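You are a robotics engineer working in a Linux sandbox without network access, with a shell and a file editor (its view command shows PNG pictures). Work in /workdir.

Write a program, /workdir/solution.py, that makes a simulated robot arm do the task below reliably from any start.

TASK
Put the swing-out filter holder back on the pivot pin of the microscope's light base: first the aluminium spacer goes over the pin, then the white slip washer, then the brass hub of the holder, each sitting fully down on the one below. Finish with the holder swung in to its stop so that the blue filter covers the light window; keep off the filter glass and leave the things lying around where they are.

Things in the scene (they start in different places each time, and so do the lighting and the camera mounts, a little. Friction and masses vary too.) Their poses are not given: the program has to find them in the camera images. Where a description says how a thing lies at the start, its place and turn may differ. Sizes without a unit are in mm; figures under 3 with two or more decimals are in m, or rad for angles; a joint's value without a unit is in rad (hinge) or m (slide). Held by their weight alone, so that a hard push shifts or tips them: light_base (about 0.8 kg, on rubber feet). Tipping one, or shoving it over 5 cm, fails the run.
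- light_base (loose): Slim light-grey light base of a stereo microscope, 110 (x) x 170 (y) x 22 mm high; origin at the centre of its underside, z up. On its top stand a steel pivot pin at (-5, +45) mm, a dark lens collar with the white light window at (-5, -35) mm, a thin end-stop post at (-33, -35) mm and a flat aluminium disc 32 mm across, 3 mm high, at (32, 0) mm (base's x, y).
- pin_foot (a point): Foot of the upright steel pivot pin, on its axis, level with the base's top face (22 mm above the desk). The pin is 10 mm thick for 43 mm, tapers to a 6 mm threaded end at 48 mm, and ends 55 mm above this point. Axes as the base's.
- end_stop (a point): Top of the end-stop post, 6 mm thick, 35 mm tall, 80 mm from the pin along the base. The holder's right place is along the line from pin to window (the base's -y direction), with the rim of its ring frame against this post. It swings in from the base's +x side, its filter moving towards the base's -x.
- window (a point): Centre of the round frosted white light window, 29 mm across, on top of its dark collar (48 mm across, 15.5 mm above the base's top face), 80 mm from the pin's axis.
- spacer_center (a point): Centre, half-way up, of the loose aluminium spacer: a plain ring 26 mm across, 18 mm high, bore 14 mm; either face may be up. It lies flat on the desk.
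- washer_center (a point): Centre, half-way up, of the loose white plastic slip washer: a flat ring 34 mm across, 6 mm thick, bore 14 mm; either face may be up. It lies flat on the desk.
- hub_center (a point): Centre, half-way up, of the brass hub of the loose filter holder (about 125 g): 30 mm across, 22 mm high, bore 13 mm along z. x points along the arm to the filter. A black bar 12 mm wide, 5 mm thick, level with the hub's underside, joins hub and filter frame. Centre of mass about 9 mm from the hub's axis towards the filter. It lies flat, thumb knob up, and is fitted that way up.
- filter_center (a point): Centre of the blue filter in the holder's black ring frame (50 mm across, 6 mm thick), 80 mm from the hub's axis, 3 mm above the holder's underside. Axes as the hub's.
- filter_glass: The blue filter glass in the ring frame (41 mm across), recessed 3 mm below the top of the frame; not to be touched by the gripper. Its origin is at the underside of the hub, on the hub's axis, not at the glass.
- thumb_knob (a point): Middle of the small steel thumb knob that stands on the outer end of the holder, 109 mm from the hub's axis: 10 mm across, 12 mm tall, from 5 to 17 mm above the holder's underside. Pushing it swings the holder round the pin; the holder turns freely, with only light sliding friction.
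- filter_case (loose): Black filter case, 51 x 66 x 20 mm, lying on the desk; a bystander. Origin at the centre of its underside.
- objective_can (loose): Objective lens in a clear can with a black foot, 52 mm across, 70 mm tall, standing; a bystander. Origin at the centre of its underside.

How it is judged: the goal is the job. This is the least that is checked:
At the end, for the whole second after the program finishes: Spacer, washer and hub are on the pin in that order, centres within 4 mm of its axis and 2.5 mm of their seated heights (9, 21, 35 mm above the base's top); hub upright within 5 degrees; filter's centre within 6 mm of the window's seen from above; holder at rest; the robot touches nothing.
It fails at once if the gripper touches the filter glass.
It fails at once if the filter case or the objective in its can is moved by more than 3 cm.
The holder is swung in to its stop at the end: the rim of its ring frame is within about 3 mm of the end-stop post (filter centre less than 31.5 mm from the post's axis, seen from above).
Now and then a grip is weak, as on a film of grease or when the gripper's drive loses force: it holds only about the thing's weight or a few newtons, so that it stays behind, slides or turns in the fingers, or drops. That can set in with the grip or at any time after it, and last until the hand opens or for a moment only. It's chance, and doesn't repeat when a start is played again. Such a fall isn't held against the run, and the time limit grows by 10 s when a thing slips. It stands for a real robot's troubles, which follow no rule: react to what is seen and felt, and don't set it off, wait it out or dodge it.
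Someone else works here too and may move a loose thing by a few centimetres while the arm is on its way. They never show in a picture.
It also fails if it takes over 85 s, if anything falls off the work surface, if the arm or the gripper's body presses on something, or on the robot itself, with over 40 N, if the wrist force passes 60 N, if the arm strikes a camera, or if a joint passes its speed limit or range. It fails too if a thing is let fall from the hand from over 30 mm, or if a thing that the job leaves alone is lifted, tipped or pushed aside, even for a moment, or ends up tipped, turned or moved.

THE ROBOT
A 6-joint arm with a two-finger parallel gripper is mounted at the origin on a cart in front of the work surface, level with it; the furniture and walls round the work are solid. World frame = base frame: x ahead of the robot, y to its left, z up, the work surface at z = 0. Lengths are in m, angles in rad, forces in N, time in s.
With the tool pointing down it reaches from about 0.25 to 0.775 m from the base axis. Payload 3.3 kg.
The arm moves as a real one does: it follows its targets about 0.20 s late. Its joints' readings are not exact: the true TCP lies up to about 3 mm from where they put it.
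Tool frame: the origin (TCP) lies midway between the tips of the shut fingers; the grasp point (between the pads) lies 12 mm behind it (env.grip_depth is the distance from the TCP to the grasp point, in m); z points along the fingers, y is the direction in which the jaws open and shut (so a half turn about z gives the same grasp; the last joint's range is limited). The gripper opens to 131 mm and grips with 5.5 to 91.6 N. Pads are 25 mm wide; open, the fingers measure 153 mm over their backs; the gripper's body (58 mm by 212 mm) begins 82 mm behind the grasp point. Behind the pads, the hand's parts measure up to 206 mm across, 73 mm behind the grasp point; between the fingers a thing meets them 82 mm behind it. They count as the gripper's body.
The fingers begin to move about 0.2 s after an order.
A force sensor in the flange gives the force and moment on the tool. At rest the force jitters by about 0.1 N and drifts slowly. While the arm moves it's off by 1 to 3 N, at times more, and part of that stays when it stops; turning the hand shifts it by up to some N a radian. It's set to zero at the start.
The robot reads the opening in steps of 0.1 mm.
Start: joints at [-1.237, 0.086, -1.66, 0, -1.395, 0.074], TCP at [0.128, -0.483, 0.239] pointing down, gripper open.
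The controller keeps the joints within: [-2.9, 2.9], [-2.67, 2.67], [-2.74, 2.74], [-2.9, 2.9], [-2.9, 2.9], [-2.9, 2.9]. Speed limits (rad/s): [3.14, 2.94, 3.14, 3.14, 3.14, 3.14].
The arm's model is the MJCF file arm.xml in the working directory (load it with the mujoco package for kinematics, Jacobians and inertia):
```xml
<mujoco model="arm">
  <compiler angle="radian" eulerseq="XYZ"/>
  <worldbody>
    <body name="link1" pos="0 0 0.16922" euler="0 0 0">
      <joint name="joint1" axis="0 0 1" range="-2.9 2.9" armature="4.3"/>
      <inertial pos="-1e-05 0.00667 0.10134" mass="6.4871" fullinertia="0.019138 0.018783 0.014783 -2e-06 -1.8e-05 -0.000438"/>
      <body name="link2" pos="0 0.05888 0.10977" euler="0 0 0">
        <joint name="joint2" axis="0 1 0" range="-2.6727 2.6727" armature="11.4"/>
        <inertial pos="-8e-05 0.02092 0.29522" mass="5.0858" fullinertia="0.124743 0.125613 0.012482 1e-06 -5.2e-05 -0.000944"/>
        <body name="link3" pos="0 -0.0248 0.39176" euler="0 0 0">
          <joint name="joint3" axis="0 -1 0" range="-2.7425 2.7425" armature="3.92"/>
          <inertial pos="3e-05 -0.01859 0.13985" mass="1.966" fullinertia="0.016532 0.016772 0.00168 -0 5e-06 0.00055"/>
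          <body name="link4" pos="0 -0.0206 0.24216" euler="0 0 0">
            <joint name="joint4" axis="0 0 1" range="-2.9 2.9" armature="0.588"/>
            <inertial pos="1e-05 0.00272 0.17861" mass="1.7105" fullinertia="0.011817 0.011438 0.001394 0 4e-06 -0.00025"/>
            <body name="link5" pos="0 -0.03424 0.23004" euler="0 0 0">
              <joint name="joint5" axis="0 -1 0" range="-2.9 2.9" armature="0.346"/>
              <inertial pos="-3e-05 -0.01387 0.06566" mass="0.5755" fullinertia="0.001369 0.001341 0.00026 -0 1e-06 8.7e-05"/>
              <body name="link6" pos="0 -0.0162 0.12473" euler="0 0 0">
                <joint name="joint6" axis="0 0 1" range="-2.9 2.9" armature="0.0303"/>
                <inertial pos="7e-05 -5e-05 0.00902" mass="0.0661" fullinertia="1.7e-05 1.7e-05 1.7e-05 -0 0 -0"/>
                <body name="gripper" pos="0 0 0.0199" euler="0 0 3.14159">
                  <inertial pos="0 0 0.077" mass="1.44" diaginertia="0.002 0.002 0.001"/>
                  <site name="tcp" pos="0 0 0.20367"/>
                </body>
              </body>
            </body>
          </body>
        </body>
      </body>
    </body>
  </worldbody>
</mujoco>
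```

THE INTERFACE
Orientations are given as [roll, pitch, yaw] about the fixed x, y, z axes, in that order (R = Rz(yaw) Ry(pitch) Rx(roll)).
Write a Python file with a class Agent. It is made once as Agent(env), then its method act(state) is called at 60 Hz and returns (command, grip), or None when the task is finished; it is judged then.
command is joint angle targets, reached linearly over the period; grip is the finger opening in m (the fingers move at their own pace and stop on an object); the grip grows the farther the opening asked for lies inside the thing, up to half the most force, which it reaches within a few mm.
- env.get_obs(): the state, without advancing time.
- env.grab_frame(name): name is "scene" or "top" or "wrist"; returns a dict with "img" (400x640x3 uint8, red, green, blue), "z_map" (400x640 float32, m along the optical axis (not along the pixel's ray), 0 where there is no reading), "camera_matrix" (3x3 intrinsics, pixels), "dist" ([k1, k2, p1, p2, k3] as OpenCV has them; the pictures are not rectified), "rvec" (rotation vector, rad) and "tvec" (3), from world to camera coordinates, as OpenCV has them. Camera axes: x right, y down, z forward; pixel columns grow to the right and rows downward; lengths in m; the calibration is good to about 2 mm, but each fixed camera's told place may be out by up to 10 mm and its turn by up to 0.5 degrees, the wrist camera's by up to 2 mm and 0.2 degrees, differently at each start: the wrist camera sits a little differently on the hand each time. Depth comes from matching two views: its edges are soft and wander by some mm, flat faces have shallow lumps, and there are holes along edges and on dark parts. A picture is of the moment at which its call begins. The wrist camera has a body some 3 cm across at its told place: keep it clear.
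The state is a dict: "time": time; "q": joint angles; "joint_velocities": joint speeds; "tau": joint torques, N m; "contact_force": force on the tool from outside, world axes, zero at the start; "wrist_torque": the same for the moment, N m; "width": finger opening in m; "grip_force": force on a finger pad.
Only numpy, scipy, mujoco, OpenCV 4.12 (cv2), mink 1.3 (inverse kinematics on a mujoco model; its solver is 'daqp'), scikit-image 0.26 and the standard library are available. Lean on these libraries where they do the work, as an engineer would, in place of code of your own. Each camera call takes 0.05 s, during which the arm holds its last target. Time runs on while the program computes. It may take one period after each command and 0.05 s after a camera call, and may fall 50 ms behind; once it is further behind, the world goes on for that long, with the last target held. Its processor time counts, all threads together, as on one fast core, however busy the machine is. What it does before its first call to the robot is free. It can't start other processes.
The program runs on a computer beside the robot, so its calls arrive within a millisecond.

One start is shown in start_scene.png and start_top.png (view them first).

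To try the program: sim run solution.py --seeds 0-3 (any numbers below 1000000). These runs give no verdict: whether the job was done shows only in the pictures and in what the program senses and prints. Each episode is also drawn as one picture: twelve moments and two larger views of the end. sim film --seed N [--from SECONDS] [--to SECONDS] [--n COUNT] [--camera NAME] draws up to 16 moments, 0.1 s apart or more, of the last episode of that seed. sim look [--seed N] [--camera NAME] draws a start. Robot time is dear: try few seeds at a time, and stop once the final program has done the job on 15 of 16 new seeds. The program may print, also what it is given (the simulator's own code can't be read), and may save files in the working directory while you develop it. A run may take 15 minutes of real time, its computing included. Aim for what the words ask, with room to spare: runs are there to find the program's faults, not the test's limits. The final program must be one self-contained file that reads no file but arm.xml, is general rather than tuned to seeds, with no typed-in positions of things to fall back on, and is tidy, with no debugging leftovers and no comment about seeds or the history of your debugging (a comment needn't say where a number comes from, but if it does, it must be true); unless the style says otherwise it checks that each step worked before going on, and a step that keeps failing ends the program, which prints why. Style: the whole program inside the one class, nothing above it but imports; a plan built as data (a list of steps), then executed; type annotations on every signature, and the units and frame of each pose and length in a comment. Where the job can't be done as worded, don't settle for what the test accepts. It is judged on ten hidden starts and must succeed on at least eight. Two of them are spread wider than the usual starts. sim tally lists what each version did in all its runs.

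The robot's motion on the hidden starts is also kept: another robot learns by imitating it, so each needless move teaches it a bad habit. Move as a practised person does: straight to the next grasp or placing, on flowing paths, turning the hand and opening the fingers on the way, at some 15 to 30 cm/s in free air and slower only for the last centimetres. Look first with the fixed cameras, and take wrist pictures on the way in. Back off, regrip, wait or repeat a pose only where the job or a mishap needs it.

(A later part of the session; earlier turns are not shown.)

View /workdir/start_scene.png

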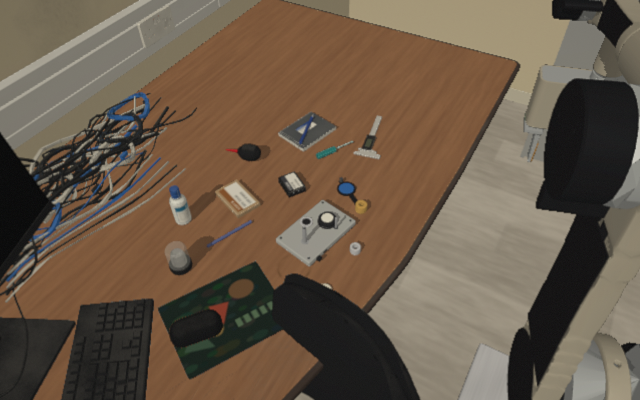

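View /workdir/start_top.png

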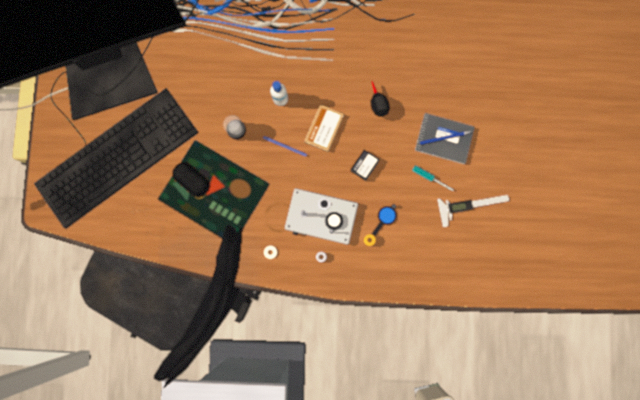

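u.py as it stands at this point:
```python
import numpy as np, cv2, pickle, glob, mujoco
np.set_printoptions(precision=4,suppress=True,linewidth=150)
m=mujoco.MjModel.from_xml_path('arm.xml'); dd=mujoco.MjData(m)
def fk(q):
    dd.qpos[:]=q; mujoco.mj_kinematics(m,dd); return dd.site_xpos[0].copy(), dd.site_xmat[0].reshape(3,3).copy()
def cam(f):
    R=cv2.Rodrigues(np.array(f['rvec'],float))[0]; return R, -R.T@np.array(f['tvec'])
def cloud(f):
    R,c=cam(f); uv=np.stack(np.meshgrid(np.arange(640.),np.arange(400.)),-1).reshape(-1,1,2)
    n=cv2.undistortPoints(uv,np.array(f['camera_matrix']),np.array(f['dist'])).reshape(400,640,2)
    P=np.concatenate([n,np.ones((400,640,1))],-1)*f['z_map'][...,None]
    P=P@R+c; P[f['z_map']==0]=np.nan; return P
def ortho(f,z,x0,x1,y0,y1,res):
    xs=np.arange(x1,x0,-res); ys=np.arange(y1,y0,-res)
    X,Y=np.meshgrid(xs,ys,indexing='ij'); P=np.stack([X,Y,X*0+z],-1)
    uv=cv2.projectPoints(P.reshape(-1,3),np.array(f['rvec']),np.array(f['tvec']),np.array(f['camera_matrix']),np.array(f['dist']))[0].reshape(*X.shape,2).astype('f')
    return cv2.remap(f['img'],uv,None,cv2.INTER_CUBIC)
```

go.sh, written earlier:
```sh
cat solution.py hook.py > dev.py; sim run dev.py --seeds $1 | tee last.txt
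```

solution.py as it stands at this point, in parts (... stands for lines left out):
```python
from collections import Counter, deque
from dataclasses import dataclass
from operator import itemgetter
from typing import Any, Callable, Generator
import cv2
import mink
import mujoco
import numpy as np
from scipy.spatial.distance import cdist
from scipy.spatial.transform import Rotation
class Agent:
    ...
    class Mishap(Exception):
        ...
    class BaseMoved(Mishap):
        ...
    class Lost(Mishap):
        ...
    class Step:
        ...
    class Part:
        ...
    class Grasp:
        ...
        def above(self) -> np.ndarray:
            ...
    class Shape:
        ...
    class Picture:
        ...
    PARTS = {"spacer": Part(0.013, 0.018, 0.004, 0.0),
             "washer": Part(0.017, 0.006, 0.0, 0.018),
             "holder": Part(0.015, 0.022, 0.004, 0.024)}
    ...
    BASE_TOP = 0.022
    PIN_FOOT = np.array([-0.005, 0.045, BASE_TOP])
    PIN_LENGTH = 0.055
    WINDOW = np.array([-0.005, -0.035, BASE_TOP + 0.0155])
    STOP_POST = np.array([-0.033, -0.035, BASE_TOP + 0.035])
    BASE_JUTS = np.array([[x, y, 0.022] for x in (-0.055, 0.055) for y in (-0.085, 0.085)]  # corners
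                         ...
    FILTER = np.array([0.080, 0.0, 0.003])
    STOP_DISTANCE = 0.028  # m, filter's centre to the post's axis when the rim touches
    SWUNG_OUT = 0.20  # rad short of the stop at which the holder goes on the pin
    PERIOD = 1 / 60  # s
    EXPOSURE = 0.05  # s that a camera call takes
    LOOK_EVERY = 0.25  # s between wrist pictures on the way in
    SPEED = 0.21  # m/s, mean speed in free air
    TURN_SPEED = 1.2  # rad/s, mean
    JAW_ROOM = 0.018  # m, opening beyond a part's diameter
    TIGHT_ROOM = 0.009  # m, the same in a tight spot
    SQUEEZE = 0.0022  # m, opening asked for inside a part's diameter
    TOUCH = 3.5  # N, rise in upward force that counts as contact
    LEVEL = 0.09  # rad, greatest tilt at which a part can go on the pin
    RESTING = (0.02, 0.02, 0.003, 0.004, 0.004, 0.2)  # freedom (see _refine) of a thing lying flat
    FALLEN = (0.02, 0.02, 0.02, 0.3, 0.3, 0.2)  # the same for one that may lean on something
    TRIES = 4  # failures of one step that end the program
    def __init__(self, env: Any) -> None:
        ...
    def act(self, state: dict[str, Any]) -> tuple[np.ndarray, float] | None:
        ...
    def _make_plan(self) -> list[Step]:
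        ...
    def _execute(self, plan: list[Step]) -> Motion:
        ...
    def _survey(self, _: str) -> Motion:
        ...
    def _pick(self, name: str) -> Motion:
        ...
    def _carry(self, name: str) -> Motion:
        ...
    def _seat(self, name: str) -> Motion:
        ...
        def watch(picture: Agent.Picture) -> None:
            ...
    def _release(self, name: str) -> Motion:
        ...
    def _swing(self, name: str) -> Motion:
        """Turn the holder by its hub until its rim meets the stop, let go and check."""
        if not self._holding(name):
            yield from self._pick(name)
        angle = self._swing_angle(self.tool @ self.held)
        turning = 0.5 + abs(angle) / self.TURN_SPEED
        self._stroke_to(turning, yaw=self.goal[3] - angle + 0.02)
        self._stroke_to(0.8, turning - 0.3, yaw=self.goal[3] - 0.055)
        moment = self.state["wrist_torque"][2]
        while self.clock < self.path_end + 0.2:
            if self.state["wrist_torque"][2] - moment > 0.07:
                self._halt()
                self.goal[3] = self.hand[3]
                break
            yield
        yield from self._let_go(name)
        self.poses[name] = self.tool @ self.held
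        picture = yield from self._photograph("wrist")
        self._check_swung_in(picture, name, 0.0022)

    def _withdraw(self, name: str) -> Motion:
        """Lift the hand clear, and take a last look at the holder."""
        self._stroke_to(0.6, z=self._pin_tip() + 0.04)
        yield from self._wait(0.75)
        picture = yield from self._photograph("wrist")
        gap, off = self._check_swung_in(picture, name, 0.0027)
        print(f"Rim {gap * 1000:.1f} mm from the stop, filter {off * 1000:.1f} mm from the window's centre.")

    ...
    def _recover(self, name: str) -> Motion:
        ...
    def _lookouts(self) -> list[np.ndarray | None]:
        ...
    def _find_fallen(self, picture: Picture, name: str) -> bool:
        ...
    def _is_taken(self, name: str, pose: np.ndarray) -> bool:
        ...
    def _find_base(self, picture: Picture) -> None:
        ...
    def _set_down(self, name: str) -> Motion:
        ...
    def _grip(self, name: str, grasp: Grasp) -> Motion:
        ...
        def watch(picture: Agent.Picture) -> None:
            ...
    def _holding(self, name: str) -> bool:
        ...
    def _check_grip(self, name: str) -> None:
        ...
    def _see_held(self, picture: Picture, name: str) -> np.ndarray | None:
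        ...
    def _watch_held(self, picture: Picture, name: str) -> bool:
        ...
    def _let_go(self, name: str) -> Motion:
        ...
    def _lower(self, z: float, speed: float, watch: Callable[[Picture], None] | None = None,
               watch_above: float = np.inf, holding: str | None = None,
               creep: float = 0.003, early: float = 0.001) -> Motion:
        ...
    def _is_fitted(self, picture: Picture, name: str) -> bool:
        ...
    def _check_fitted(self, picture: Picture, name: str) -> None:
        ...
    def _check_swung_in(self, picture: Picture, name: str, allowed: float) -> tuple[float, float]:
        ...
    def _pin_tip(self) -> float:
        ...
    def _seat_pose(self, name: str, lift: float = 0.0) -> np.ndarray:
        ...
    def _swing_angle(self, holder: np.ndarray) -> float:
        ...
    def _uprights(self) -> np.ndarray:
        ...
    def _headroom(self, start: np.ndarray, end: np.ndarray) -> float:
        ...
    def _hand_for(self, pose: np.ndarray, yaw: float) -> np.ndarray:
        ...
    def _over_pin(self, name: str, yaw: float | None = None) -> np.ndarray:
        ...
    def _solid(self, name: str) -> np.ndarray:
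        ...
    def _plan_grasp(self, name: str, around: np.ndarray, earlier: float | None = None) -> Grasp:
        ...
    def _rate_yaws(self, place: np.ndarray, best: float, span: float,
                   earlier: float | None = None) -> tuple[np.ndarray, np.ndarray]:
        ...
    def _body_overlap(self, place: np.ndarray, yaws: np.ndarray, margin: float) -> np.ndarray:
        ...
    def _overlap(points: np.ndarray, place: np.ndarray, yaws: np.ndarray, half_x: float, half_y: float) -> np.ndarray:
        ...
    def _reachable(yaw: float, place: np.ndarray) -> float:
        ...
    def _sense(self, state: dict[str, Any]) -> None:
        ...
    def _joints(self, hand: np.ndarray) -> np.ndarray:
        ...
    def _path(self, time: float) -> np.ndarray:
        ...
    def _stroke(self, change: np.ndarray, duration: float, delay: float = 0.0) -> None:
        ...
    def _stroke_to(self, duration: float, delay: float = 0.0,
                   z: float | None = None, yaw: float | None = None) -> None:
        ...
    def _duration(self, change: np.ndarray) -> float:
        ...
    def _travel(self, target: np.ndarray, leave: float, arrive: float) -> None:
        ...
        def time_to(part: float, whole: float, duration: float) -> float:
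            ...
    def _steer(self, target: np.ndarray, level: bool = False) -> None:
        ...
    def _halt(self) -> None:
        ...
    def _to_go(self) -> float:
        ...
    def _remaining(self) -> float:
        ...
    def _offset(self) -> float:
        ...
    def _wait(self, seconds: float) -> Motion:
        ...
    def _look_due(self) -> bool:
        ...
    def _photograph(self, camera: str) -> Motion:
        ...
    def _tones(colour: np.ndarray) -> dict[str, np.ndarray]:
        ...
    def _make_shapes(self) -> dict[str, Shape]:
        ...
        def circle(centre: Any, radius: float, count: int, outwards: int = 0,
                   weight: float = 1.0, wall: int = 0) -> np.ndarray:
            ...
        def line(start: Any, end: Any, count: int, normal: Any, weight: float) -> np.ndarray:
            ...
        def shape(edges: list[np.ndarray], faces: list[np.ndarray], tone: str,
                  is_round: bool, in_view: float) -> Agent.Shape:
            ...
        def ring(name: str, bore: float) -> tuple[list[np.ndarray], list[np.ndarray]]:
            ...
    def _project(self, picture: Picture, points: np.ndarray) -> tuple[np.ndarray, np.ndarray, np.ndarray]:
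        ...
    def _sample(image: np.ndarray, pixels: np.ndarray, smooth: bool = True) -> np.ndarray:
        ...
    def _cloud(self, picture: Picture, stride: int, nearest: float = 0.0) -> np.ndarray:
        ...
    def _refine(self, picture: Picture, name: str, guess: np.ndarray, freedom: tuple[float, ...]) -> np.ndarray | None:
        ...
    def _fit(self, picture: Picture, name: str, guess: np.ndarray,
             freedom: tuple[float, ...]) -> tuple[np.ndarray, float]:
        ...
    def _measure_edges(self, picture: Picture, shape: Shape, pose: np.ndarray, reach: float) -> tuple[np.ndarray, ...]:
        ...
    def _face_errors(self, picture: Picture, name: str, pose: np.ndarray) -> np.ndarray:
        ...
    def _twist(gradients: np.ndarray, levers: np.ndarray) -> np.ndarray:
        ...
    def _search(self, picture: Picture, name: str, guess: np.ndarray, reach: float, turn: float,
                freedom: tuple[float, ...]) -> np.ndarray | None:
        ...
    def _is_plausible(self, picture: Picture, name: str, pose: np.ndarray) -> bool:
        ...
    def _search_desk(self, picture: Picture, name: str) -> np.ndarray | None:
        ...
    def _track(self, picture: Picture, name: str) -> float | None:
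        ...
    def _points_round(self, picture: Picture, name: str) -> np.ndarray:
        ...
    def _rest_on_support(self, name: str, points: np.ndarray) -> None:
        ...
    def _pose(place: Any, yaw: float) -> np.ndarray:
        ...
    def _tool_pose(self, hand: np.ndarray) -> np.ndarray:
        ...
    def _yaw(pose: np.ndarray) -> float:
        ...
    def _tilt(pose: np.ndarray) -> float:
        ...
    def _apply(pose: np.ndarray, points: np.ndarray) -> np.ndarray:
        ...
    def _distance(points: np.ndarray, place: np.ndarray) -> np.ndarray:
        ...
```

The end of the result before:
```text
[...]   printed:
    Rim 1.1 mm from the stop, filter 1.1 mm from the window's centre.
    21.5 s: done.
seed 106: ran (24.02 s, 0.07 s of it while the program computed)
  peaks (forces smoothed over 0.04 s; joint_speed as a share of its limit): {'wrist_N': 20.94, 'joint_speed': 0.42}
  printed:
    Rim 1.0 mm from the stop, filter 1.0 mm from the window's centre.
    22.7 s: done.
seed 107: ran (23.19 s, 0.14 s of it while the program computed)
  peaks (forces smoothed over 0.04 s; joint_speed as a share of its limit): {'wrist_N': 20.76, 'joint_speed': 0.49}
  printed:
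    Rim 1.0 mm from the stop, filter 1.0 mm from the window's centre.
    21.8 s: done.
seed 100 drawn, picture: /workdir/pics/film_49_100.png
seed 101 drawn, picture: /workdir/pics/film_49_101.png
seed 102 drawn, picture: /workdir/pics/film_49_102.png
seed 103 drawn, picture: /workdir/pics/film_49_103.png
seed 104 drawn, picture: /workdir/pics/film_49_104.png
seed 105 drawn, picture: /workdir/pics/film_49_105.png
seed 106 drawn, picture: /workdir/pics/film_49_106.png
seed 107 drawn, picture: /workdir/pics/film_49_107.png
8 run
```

```bash
cd /workdir; cat > ends.py <<'E'
import cv2,numpy as np,sys,glob
ims=[]
for f in sorted(glob.glob('pics/film_%s_*.png'%sys.argv[1])):
    im=cv2.imread(f)[675:1010,130:430]; im=cv2.resize(im,None,fx=1.5,fy=1.5,interpolation=cv2.INTER_CUBIC); cv2.putText(im,f.split('_')[-1][:-4],(5,490),0,.9,(0,255,0),2); ims.append(im)
ims+=[ims[0]*0]*(-len(ims)%4)
cv2.imwrite('m.png',np.vstack([np.hstack(ims[i:i+4]) for i in range(0,len(ims),4)]))
E
python3 ends.py 49; bash go.sh 101-102; for f in $(grep -o '/workdir/data/r[0-9]*' last.txt); do sed -n '/== seat holder/,$p' $f.txt | cut -c1-140;  python3 -c "
from u import *
L,F=pickle.load(open('$f.pkl','rb'))
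for r in L[-150::4]: print(r[0].round(2),(r[[4,8,15]]*1000).round(1),r[9:12].round(1),r[14].round(3),r[17].round(0))"; done
```

View /workdir/m.png

```text
seed 101: ran (25.73 s, 0.25 s of it while the program computed)
  peaks (forces smoothed over 0.04 s; joint_speed as a share of its limit): {'wrist_N': 22.08, 'joint_speed': 0.47}
  printed:
    17.5 s: carry holder: the fingers are empty
    Rim 1.1 mm from the stop, filter 1.1 mm from the window's centre.
    24.4 s: done.
    /workdir/data/r525709077046
seed 102: ran (23.84 s, 0.16 s of it while the program computed)
  peaks (forces smoothed over 0.04 s; joint_speed as a share of its limit): {'wrist_N': 20.08, 'joint_speed': 0.47}; upsets: ['spacer was moved 26 mm at 1.7 s']
  printed:
    Rim 1.3 mm from the stop, filter 1.3 mm from the window's centre.
    22.5 s: done.
    /workdir/data/r515123224885
seed 101 drawn, picture: /workdir/pics/film_51_101.png
seed 102 drawn, picture: /workdir/pics/film_51_102.png
2 run
21.00 == seat holder [  590.6  -221.5    96.6 -1547.8] w 0.028560000000000002 31.7
21.08    f40 base 0.96 [ 593.4 -254.8   -1. ] [  0.1   0.  -12.3] | tool [38.   2.2 97.4] ('| pin', array([ 598.2, -209.9,   76.1]))
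22.40   lower 48.8 False [  599.6  -209.9    49.7 -1584.6] [  599.5  -209.9    48.8 -1584.6]
22.40 == swing holder [  599.6  -209.9    49.7 -1584.6] w 0.028560000000000002 31.7
23.55    f41 base 0.96 [ 593.9 -254.9   -1. ] [  0.1   0.1 -12.3] | tool [45.2 -3.5 49.9] ('| pin', array([ 598.7, -210. ,   76.1]))
23.55    f41 holder 0.95 [ 599.1 -210.    43.6] [  -0.2   -0.6 -101.9] | tool [0.2 0.8 5.3] 
23.55   fitted True 0.88
23.55 == withdraw holder [  600.   -210.     49.  -1783.9] w 0.036435 0.0
24.38    f42 base 0.8 [ 593.9 -254.6   -1.1] [  0.2   0.  -12.4] | tool [ 44.9  -2.8 114.3] ('| pin', array([ 598.7, -209.8,   76. ]))
24.38    f42 holder 0.97 [ 599.  -209.8   43.3] [  -0.3   -0.5 -101.9] | tool [-0.   1.4 69.9] 
24.38   fitted True 0.9
21.85 [-1584.7 -1584.6    28.6] [-0.4  1.5 -1.3] 0.003 32.0
21.92 [-1584.7 -1584.6    28.6] [ 0.5  0.8 -0.7] -0.021 32.0
21.98 [-1584.7 -1584.6    28.6] [ 0.9  0.5 -1.2] 0.014 32.0
22.05 [-1584.7 -1584.6    28.6] [ 1.6  0.4 -1. ] 0.064 32.0
22.12 [-1584.6 -1584.6    28.6] [ 1.8  0.9 -1.2] 0.067 32.0
22.18 [-1584.7 -1584.6    28.6] [ 1.3  0.7 -1.5] 0.045 32.0
22.25 [-1584.6 -1584.6    28.6] [ 1.2  1.4 -1.9] 0.038 32.0
22.32 [-1584.7 -1584.6    28.6] [ 1.3  1.4 -1. ] 0.03 32.0
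22.38 [-1584.6 -1584.6    28.6] [ 1.3  0.6 -1.1] 0.043 32.0
22.45 [-1584.6 -1589.     28.6] [ 1.2  1.1 -1.1] 0.039 32.0
22.52 [-1585.3 -1601.8    28.6] [0.6 1.3 1.9] 0.029 32.0
22.58 [-1588.7 -1621.8    28.6] [1.2 1.1 2.1] 0.039 32.0
22.65 [-1596.7 -1647.     28.6] [1.2 1.1 2.3] 0.031 32.0
22.72 [-1610.  -1674.9    28.6] [1.4 1.  2.2] 0.032 32.0
22.78 [-1628.3 -1703.     28.6] [1.6 0.2 1.9] 0.044 32.0
22.85 [-1650.4 -1730.1    28.6] [1.7 0.9 1.9] 0.041 32.0
22.92 [-1674.8 -1753.7    28.6] [2.  0.5 2.4] 0.049 32.0
22.98 [-1699.8 -1771.7    28.6] [2.3 0.6 2.4] 0.057 32.0
23.05 [-1723.7 -1782.4    28.6] [2.1 1.4 1.9] 0.044 32.0
23.12 [-1744.3 -1789.3    28.6] [2.3 0.5 1.2] 0.05 32.0
23.18 [-1760.8 -1796.5    28.6] [1.4 0.7 2.5] 0.036 32.0
23.25 [-1773.6 -1803.4    28.6] [1.6 0.6 5.2] 0.049 32.0
23.32 [-1783.4 -1779.     28.6] [3.2 0.2 5. ] 0.285 32.0
23.38 [-1786.2 -1779.     28.6] [3.1 0.2 5.2] 0.281 32.0
23.45 [-1786.2 -1779.     28.6] [3.1 0.4 5.3] 0.277 32.0
23.52 [-1785.  -1779.     31.2] [ 2.3  0.6 -0.8] 0.06 0.0
23.63 [-1781.9 -1779.     46. ] [ 2.2  0.8 -0.2] 0.059 0.0
23.7 [-1780.9 -1779.     47.5] [2.3 0.9 0.4] 0.054 0.0
23.77 [-1780.2 -1779.     47.9] [2.1 1.  0. ] 0.049 0.0
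23.83 [-1779.9 -1779.     48. ] [ 1.9  0.3 -0.9] 0.059 0.0
23.9 [-1779.6 -1779.     48. ] [ 1.7  1.1 -1.6] 0.08 0.0
23.97 [-1779.4 -1779.     48. ] [ 1.6  1.2 -2.3] 0.044 0.0
24.03 [-1779.3 -1779.     48. ] [ 1.7  0.5 -1.1] 0.082 0.0
24.1 [-1779.2 -1779.     48. ] [2.1 1.2 1.2] 0.062 0.0
24.17 [-1779.1 -1779.     48. ] [2.5 1.7 0.6] 0.069 0.0
24.23 [-1779.1 -1779.     48. ] [1.8 1.7 1.6] 0.033 0.0
24.3 [-1779.1 -1779.     48. ] [2.7 0.8 0.8] 0.062 0.0
24.37 [-1779.1 -1779.     48. ] [2.  0.8 0.4] 0.064 0.0
19.11 == seat holder [  573.2  -127.8    94.4 -1451.8] w 0.028560000000000002 32.8
19.29    f38 base 0.99 [ 576.7 -160.5   -3.1] [ 0.1  0.2 -6.8] | tool [41.3  4.5 96.5] ('| pin', array([ 577.3, -115.3,   73.9]))
20.51   lower 46.3 False [  578.3  -115.3    47.2 -1490.7] [  578.2  -115.3    46.3 -1490.7]
20.51 == swing holder [  578.3  -115.3    47.2 -1490.7] w 0.028560000000000002 32.8
21.66    f39 base 0.98 [ 576.9 -160.5   -3.2] [ 0.2  0.1 -6.8] | tool [45.1 -3.6 49.5] ('| pin', array([ 577.4, -115.5,   74. ]))
21.66    f39 holder 0.9 [ 578.4 -115.4   41.1] [ -0.1  -0.8 -96.6] | tool [0.1 0.2 5.3] 
21.66   fitted True 0.9
21.66 == withdraw holder [  578.6  -115.3    46.4 -1690.5] w 0.036435 0.0
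22.49    f40 base 0.72 [ 576.8 -160.4   -3.4] [ 0.1  0.1 -6.8] | tool [ 45.   -2.8 114.4] ('| pin', array([ 577.3, -115.2,   73.6]))
22.49    f40 holder 0.97 [ 578.2 -115.2   40.8] [ -0.2  -0.7 -96.5] | tool [-0.1  1.  70.2] 
22.49   fitted True 0.88
19.96 [-1490.8 -1490.7    28.6] [ 0.2  0.4 -1. ] 0.007 33.0
20.02 [-1490.8 -1490.7    28.6] [ 0.9 -0.5 -1.7] 0.001 33.0
20.09 [-1490.7 -1490.7    28.6] [ 0.1  0.  -1.4] -0.001 33.0
20.16 [-1490.7 -1490.7    28.6] [ 0.2 -0.5 -1.8] -0.0 33.0
20.23 [-1490.7 -1490.7    28.6] [ 0.4  0.4 -1.6] -0.001 33.0
20.29 [-1490.7 -1490.7    28.6] [-0.1  0.5 -1.1] 0.003 33.0
20.36 [-1490.7 -1490.7    28.6] [-0.4  0.7 -1.2] 0.001 33.0
20.42 [-1490.7 -1490.7    28.6] [-0.1  0.6 -0.8] 0.003 33.0
20.49 [-1490.7 -1490.7    28.6] [-0.3  0.5 -1.4] -0.004 33.0
20.56 [-1490.7 -1495.1    28.6] [-0.4  0.6 -1.2] 0.001 33.0
20.62 [-1491.4 -1508.     28.6] [-0.6  0.5 -1.1] -0.005 33.0
20.69 [-1494.8 -1528.     28.6] [-0.6  0.7  0.2] -0.0 33.0
20.76 [-1502.8 -1553.3    28.6] [-0.5  1.2  0.4] 0.004 33.0
20.82 [-1516.1 -1581.3    28.6] [-0.4  1.   0.1] 0.011 33.0
20.89 [-1534.5 -1609.6    28.6] [-0.3  0.6  0.7] 0.008 33.0
20.96 [-1556.7 -1636.8    28.6] [-0.3  0.6  0.6] 0.001 33.0
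21.02 [-1581.2 -1660.5    28.6] [-0.1  0.3  0.4] 0.001 33.0
21.09 [-1606.4 -1678.6    28.6] [0.7 0.4 0. ] 0.01 33.0
21.16 [-1630.3 -1689.5    28.6] [0.4 1.7 0.7] 0.003 33.0
21.22 [-1651.1 -1696.4    28.6] [0.3 0.4 0.9] 0.003 33.0
21.29 [-1667.7 -1703.6    28.6] [0.7 0.8 0.4] 0.005 33.0
21.36 [-1680.6 -1710.5    28.6] [ 0.2  0.5 -0. ] 0.004 33.0
21.42 [-1690.6 -1686.     28.6] [ 2.   0.3 -0.2] 0.185 33.0
21.49 [-1693.4 -1686.     28.6] [1.6 0.1 3.3] 0.191 33.0
21.56 [-1693.4 -1686.     28.6] [1.5 0.3 3.6] 0.18 33.0
21.62 [-1691.6 -1686.     31.2] [ 0.4  0.1 -0.3] 0.0 0.0
21.74 [-1688.6 -1686.     46. ] [ 0.   0.8 -0.5] 0.005 0.0
21.81 [-1687.7 -1686.     47.5] [ 0.3  0.6 -0.2] 0.001 0.0
21.88 [-1687.1 -1686.     47.9] [ 0.3  0.8 -0.5] -0.001 0.0
21.94 [-1686.8 -1686.     48. ] [ 0.9  0.8 -1.2] 0.004 0.0
22.01 [-1686.5 -1686.     48. ] [-0.1  0.7 -1.6] 0.003 0.0
22.08 [-1686.4 -1686.     48. ] [ 0.3  1.4 -1.8] 0.005 0.0
22.14 [-1686.3 -1686.     48. ] [0.6 0.5 0.1] 0.001 0.0
22.21 [-1686.2 -1686.     48. ] [ 1.1  0.6 -0.2] 0.005 0.0
22.28 [-1686.1 -1686.     48. ] [ 0.7 -0.1  0.6] 0.003 0.0
22.34 [-1686.1 -1686.     48. ] [1.  0.2 0.2] 0.008 0.0
22.41 [-1686.1 -1686.     48. ] [ 0.4 -0.1  0.1] -0.0 0.0
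22.48 [-1686.1 -1686.     48. ] [0.5 0.7 0.5] 0.007 0.0
```

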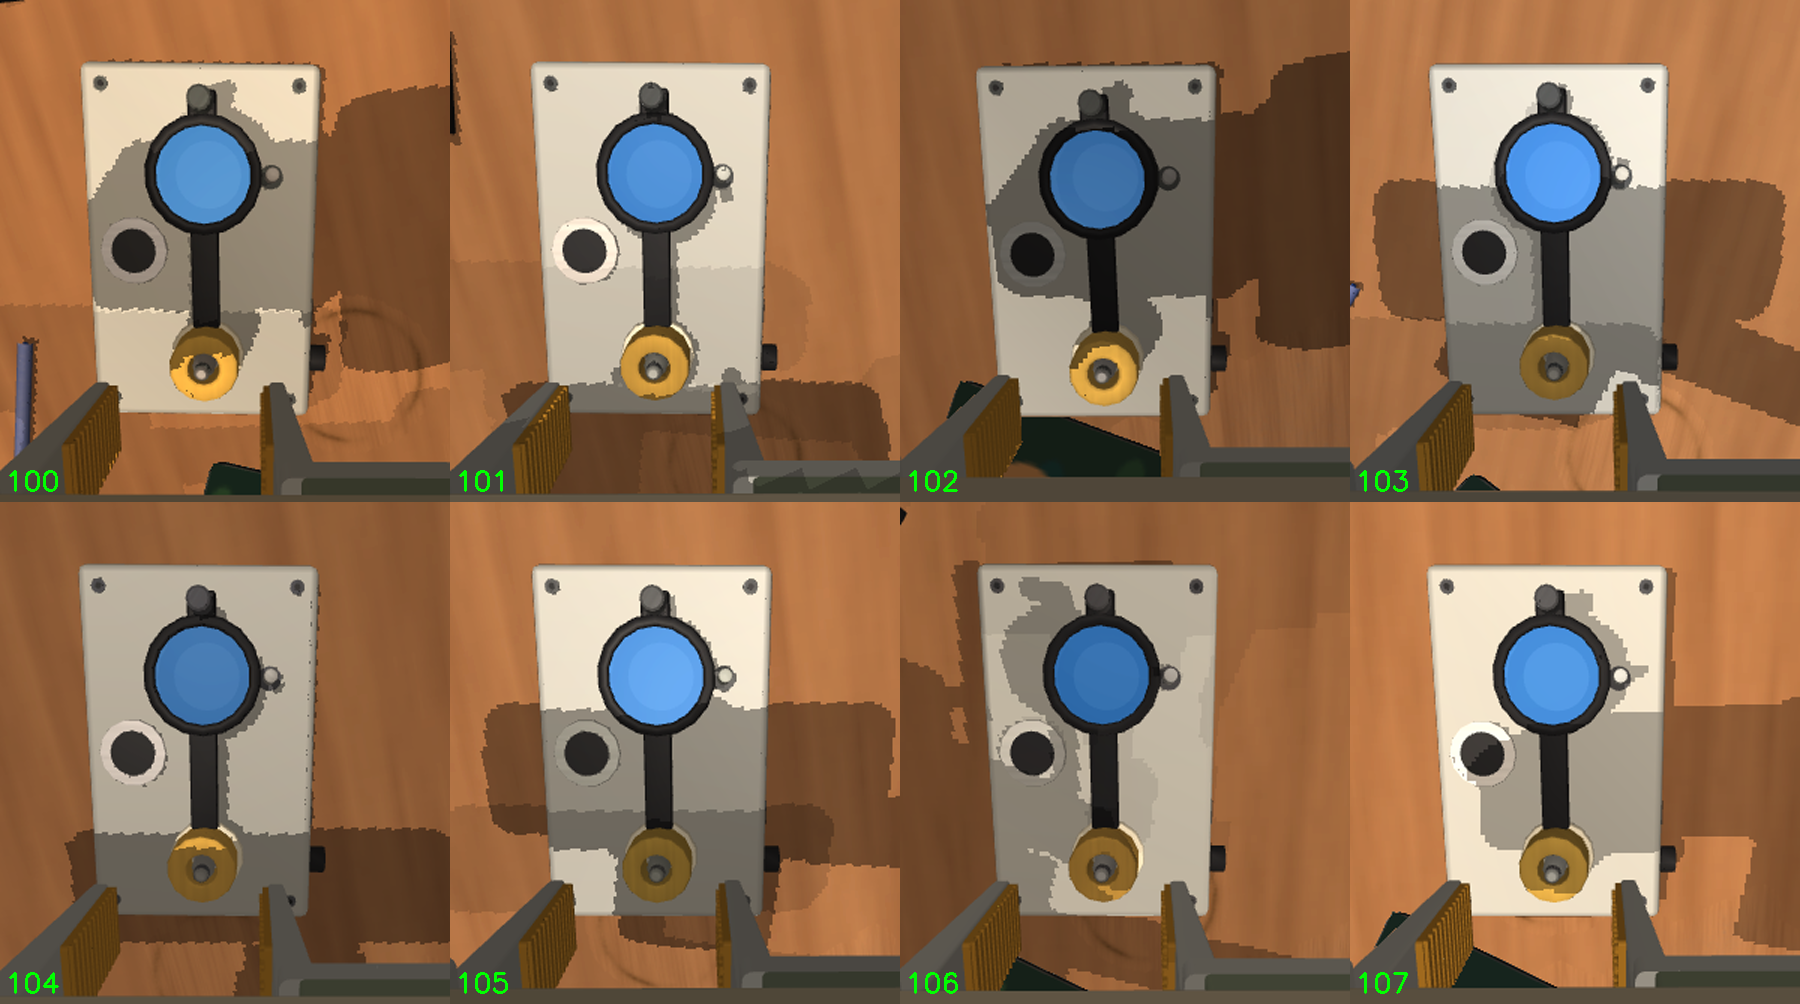

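```bash
cd /workdir; python3 - <<'E'
s=open('solution.py').read()
def rep(a,b):
    global s
    assert s.count(a)==1,(s.count(a),a); s=s.replace(a,b)
def between(a,b,new):
    global s
    i=s.index(a); j=s.index(b,i); s=s[:i]+new+s[j:]
between('        moment = self.state["wrist_torque"][2]',"    def _withdraw(",'''        stop, moments = self.hand[3] - angle, []  # rad, hand's yaw at the stop; N m about the vertical
        while self.clock < self.path_end + 0.2:
            moments.append(self.state["wrist_torque"][2])
            if self.hand[3] < stop + 0.06 and np.mean(moments[-2:]) - np.median(moments) > 0.08:
                self._halt()
                self.goal[3] = self.hand[3]
                break
            yield
        for _ in range(12):  # ease the grip off, or the rim springs back from the post
            self.opening += self.SQUEEZE / 12
            yield
        yield from self._let_go(name)
        self.poses[name] = self.tool @ self.held
        picture = yield from self._photograph("wrist")
        self._check_swung_in(picture, name, 0.0024 if self.failures[self.Step("swing", name)] else 0.0018)

''')
open('solution.py','w').write(s)
E
sim run solution.py --seeds 200-207
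```

```text
seed 200: ran (25.28 s, 0.22 s of it while the program computed)
  peaks (forces smoothed over 0.04 s; joint_speed as a share of its limit): {'wrist_N': 21.32, 'joint_speed': 0.39}
  printed:
    16.8 s: carry holder: the fingers are empty
    Rim 0.7 mm from the stop, filter 0.9 mm from the window's centre.
    23.9 s: done.
seed 201: ran (27.65 s, 0.22 s of it while the program computed)
  peaks (forces smoothed over 0.04 s; joint_speed as a share of its limit): {'wrist_N': 21.72, 'joint_speed': 0.34}
  printed:
    4.3 s: carry spacer: the grip is giving way
    19.0 s: carry holder: the fingers are empty
    Rim 0.8 mm from the stop, filter 0.8 mm from the window's centre.
    26.3 s: done.
seed 202: ran (23.6 s, 0.17 s of it while the program computed)
  peaks (forces smoothed over 0.04 s; joint_speed as a share of its limit): {'wrist_N': 23.03, 'joint_speed': 0.2}
  printed:
    Rim 0.8 mm from the stop, filter 0.9 mm from the window's centre.
    22.2 s: done.
seed 203: ran (22.95 s, 0.17 s of it while the program computed)
  peaks (forces smoothed over 0.04 s; joint_speed as a share of its limit): {'wrist_N': 22.25, 'joint_speed': 0.53}; upsets: ['spacer was moved 23 mm at 2.3 s']
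  printed:
    Rim 1.0 mm from the stop, filter 1.0 mm from the window's centre.
    21.6 s: done.
seed 204: ran (22.92 s, 0.15 s of it while the program computed)
  peaks (forces smoothed over 0.04 s; joint_speed as a share of its limit): {'wrist_N': 20.71, 'joint_speed': 0.21}
  printed:
    Rim 0.7 mm from the stop, filter 0.8 mm from the window's centre.
    21.6 s: done.
seed 205: ran (22.92 s, 0.14 s of it while the program computed)
  peaks (forces smoothed over 0.04 s; joint_speed as a share of its limit): {'wrist_N': 22.63, 'joint_speed': 0.46}; upsets: ['spacer was moved 21 mm at 1.7 s']
  printed:
    Rim 0.7 mm from the stop, filter 0.7 mm from the window's centre.
    21.6 s: done.
seed 206: ran (23.65 s, 0.27 s of it while the program computed)
  peaks (forces smoothed over 0.04 s; joint_speed as a share of its limit): {'wrist_N': 23.84, 'joint_speed': 0.43}; upsets: ['spacer was moved 22 mm at 2.0 s']
  printed:
    Rim 0.7 mm from the stop, filter 0.8 mm from the window's centre.
    22.3 s: done.
seed 207: ran (25.79 s, 0.12 s of it while the program computed)
  peaks (forces smoothed over 0.04 s; joint_speed as a share of its limit): {'wrist_N': 19.05, 'joint_speed': 0.23}; upsets: ['spacer was moved 16 mm at 1.5 s']
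  printed:
    11.0 s: carry washer: the grip is giving way
    Rim 1.1 mm from the stop, filter 1.2 mm from the window's centre.
    24.4 s: done.
seed 200 drawn, picture: /workdir/pics/film_59_200.png
seed 201 drawn, picture: /workdir/pics/film_59_201.png
seed 202 drawn, picture: /workdir/pics/film_59_202.png
seed 203 drawn, picture: /workdir/pics/film_59_203.png
seed 204 drawn, picture: /workdir/pics/film_59_204.png
seed 205 drawn, picture: /workdir/pics/film_59_205.png
seed 206 drawn, picture: /workdir/pics/film_59_206.png
seed 207 drawn, picture: /workdir/pics/film_59_207.png
8 run
```

```bash
cd /workdir; python3 -c "
from u import *
L,F=pickle.load(open('data/r525709077046.pkl','rb'))
for r in L[(L[:,0]>16.9)&(L[:,0]<17.6)][::2]: print(r[0].round(2),(r[[3,15,16]]*1000).round(1),r[11].round(1),r[17].round(1))"; sim run solution.py --seeds 208-215; sim tally
```

```text
16.92 [ 3.3 34.2 27.8] 0.2 0.0
16.95 [ 3.3 31.  27.8] 0.4 0.0
16.98 [ 3.2 29.4 27.8] 0.6 0.0
17.02 [ 3.2 28.7 27.8] 1.9 16.0
17.1 [ 3.1 28.6 27.8] 3.1 31.6
17.13 [ 3.2 28.6 27.8] 2.9 31.7
17.17 [ 3.2 28.6 27.8] 2.6 31.7
17.2 [ 3.1 28.6 27.8] 2.8 31.7
17.23 [ 3.1 28.7 27.8] 2.2 19.3
17.27 [ 3.1 28.7 27.8] 1.7 10.7
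17.3 [ 3.2 28.8 27.8] -1.1 9.3
17.33 [ 3.9 28.8 27.8] -1.8 8.9
17.37 [ 5.5 28.7 27.8] -2.2 8.9
17.45 [14.7 28.6 27.8] -2.3 8.8
17.48 [20.2 28.2 48. ] -1.6 0.0
17.52 [26.6 28.  48. ] -1.1 0.0
17.55 [33.3 27.9 48. ] -1.4 0.0
17.58 [39.8 27.8 48. ] 0.5 0.0
seed 208: ran (23.97 s, 0.2 s of it while the program computed)
  peaks (forces smoothed over 0.04 s; joint_speed as a share of its limit): {'wrist_N': 20.11, 'joint_speed': 0.36}
  printed:
    Rim 0.9 mm from the stop, filter 1.0 mm from the window's centre.
    22.6 s: done.
seed 209: ran (27.77 s, 0.13 s of it while the program computed)
  peaks (forces smoothed over 0.04 s; joint_speed as a share of its limit): {'wrist_N': 22.74, 'joint_speed': 0.52}
  printed:
    4.3 s: carry spacer: the grip is giving way
    13.0 s: carry washer: the grip is giving way
    Rim 1.0 mm from the stop, filter 1.0 mm from the window's centre.
    26.4 s: done.
seed 210: ran (25.12 s, 0.1 s of it while the program computed)
  peaks (forces smoothed over 0.04 s; joint_speed as a share of its limit): {'wrist_N': 20.3, 'joint_speed': 0.34}; upsets: ['spacer was moved 23 mm at 1.7 s']
  printed:
    4.0 s: carry spacer: the grip is giving way
    Rim 0.9 mm from the stop, filter 1.1 mm from the window's centre.
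    23.8 s: done.
seed 211: ran (24.6 s, 0.08 s of it while the program computed)
  peaks (forces smoothed over 0.04 s; joint_speed as a share of its limit): {'wrist_N': 22.47, 'joint_speed': 0.42}; upsets: ['spacer was moved 22 mm at 2.2 s']
  printed:
    Rim 0.8 mm from the stop, filter 0.8 mm from the window's centre.
    23.2 s: done.
seed 212: ran (23.13 s, 0.15 s of it while the program computed)
  peaks (forces smoothed over 0.04 s; joint_speed as a share of its limit): {'wrist_N': 20.69, 'joint_speed': 0.24}
  printed:
    Rim 0.8 mm from the stop, filter 0.9 mm from the window's centre.
    21.8 s: done.
seed 213: ran (23.95 s, 0.15 s of it while the program computed)
  peaks (forces smoothed over 0.04 s; joint_speed as a share of its limit): {'wrist_N': 20.83, 'joint_speed': 0.47}
  printed:
    Rim 0.9 mm from the stop, filter 0.9 mm from the window's centre.
    22.6 s: done.
seed 214: ran (23.45 s, 0.15 s of it while the program computed)
  peaks (forces smoothed over 0.04 s; joint_speed as a share of its limit): {'wrist_N': 23.09, 'joint_speed': 0.2}; upsets: ['spacer was moved 24 mm at 1.9 s']
  printed:
    Rim 0.8 mm from the stop, filter 1.0 mm from the window's centre.
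    22.1 s: done.
seed 215: ran (23.84 s, 0.07 s of it while the program computed)
  peaks (forces smoothed over 0.04 s; joint_speed as a share of its limit): {'wrist_N': 18.57, 'joint_speed': 0.42}; upsets: ['spacer was moved 25 mm at 1.8 s']
  printed:
    Rim 0.9 mm from the stop, filter 0.9 mm from the window's centre.
    22.5 s: done.
seed 208 drawn, picture: /workdir/pics/film_67_208.png
seed 209 drawn, picture: /workdir/pics/film_67_209.png
seed 210 drawn, picture: /workdir/pics/film_67_210.png
seed 211 drawn, picture: /workdir/pics/film_67_211.png
seed 212 drawn, picture: /workdir/pics/film_67_212.png
seed 213 drawn, picture: /workdir/pics/film_67_213.png
seed 214 drawn, picture: /workdir/pics/film_67_214.png
seed 215 drawn, picture: /workdir/pics/film_67_215.png
8 run
versions 1-6: 23 runs
version 7, inj_21.py: 1 runs, on seeds 21; peak wrist force 25 N, highest fall 66 mm, largest shift of a thing to be left alone 0 mm
version 8, inj_23.py: 1 runs, on seeds 23; peak wrist force 64 N, highest fall 0 mm, largest shift of a thing to be left alone 0 mm
version 9, inj_22.py: 1 runs, on seeds 22; peak wrist force 25 N, highest fall 30 mm, largest shift of a thing to be left alone 0 mm
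version 10, inj_24.py: 1 runs, on seeds 24; peak wrist force 43 N, highest fall 19 mm, largest shift of a thing to be left alone 0 mm
version 11, dev.py: 3 runs, on seeds 20,23-24; peak wrist force 24 N, highest fall 0 mm, largest shift of a thing to be left alone 0 mm
version 12, inj_27.py: 1 runs, on seeds 27; peak wrist force 45 N, highest fall 54 mm, largest shift of a thing to be left alone 0 mm
version 13, inj_b.py: 1 runs, on seeds 26; peak wrist force 37 N, highest fall 23 mm, largest shift of a thing to be left alone 0 mm
version 14, inj_a.py: 1 runs, on seeds 25; peak wrist force 29 N, highest fall 0 mm, largest shift of a thing to be left alone 0 mm
version 15, dev.py: 8 runs, on seeds 30-37; peak wrist force 22 N, highest fall 0 mm, largest shift of a thing to be left alone 0 mm
version 16, solution.py: 8 runs, on seeds 100-107; peak wrist force 22 N, highest fall 0 mm, largest shift of a thing to be left alone 0 mm
version 17, dev.py: 2 runs, on seeds 101-102; peak wrist force 22 N, highest fall 0 mm, largest shift of a thing to be left alone 0 mm
version 18, solution.py as it stands: 16 runs, on seeds 200-215; peak wrist force 24 N, highest fall 0 mm, largest shift of a thing to be left alone 0 mm
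```

```bash
cd /workdir; python3 ends.py 59; mv m.png a.png; python3 ends.py 67; python3 -c "
import cv2,numpy as np,ast
cv2.imwrite('m.png',cv2.resize(np.vstack([cv2.imread('a.png'),cv2.imread('m.png')]),None,fx=.85,fy=.85))
t=ast.parse(open('solution.py').read())
print([type(n).__name__ for n in t.body])
print([n.name for n in ast.walk(t) if isinstance(n,ast.FunctionDef) and (n.returns is None or any(a.annotation is None and a.arg!='self' for a in n.args.args))],[n for n in ast.walk(t) if isinstance(n,ast.Lambda)])
src=open('solution.py').read(); print([n.name for n in ast.walk(t) if isinstance(n,ast.FunctionDef) and src.count(n.name)<2])
"; grep -n -i -E "seed|todo|debug|open\(" solution.py; mkdir -p dev; mv inj* dev.py hook.py go.sh t?.py off.py u.py v.py p.py ends.py grab.py survey.py sol_dbg.py last.txt a.png h.png data dev/; ls
```

View /workdir/m.png

```text
['ImportFrom', 'ImportFrom', 'ImportFrom', 'ImportFrom', 'Import', 'Import', 'Import', 'Import', 'ImportFrom', 'ImportFrom', 'ClassDef']
[] []
['__init__', '_survey', '_carry', '_release', '_withdraw']
arm.xml
dev
m.png
pics
solution.py
start_scene.png
start_top.png
```

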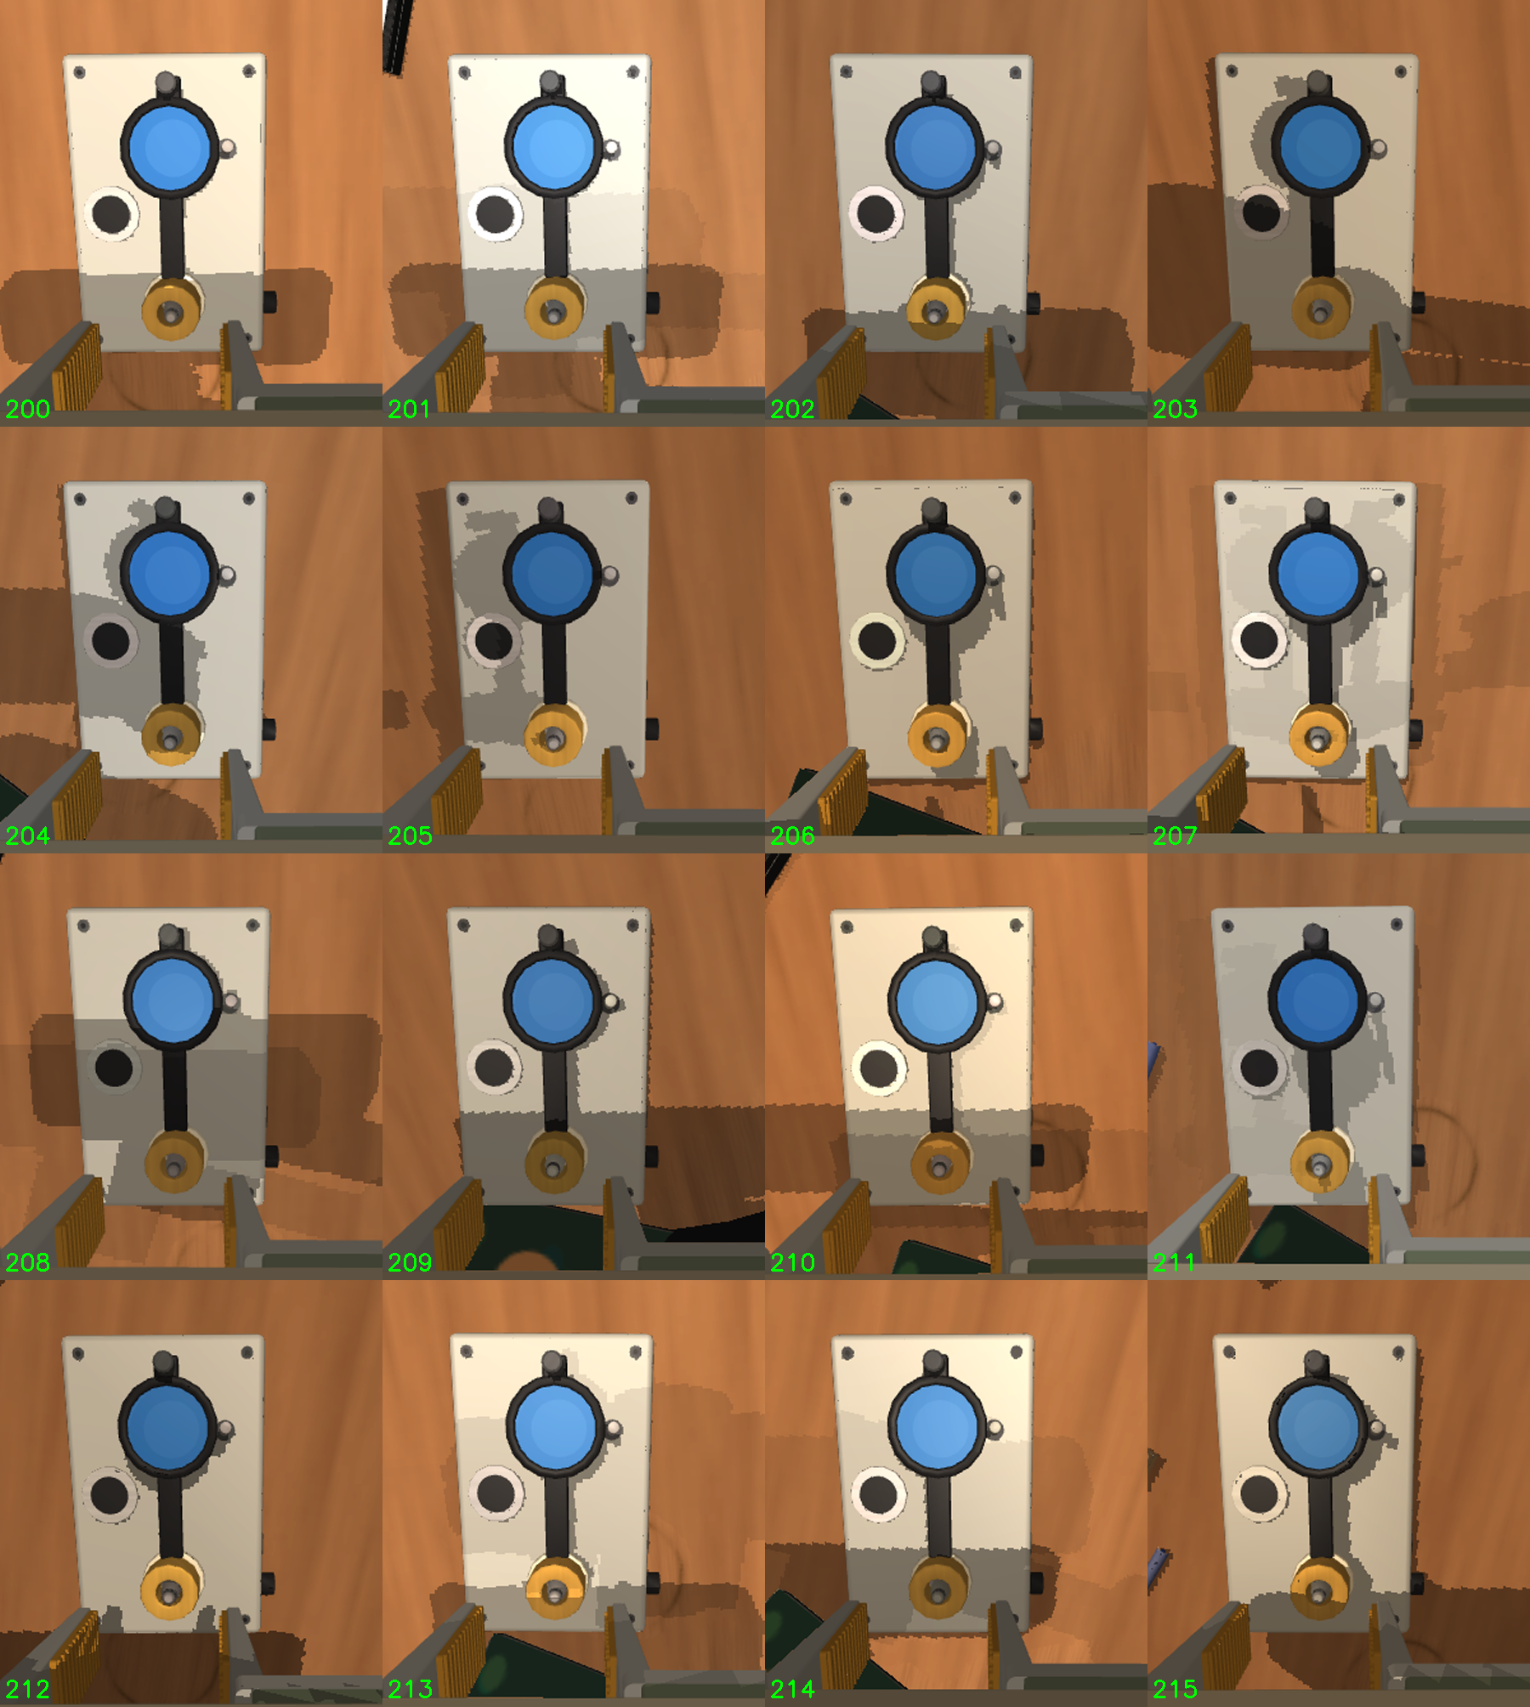

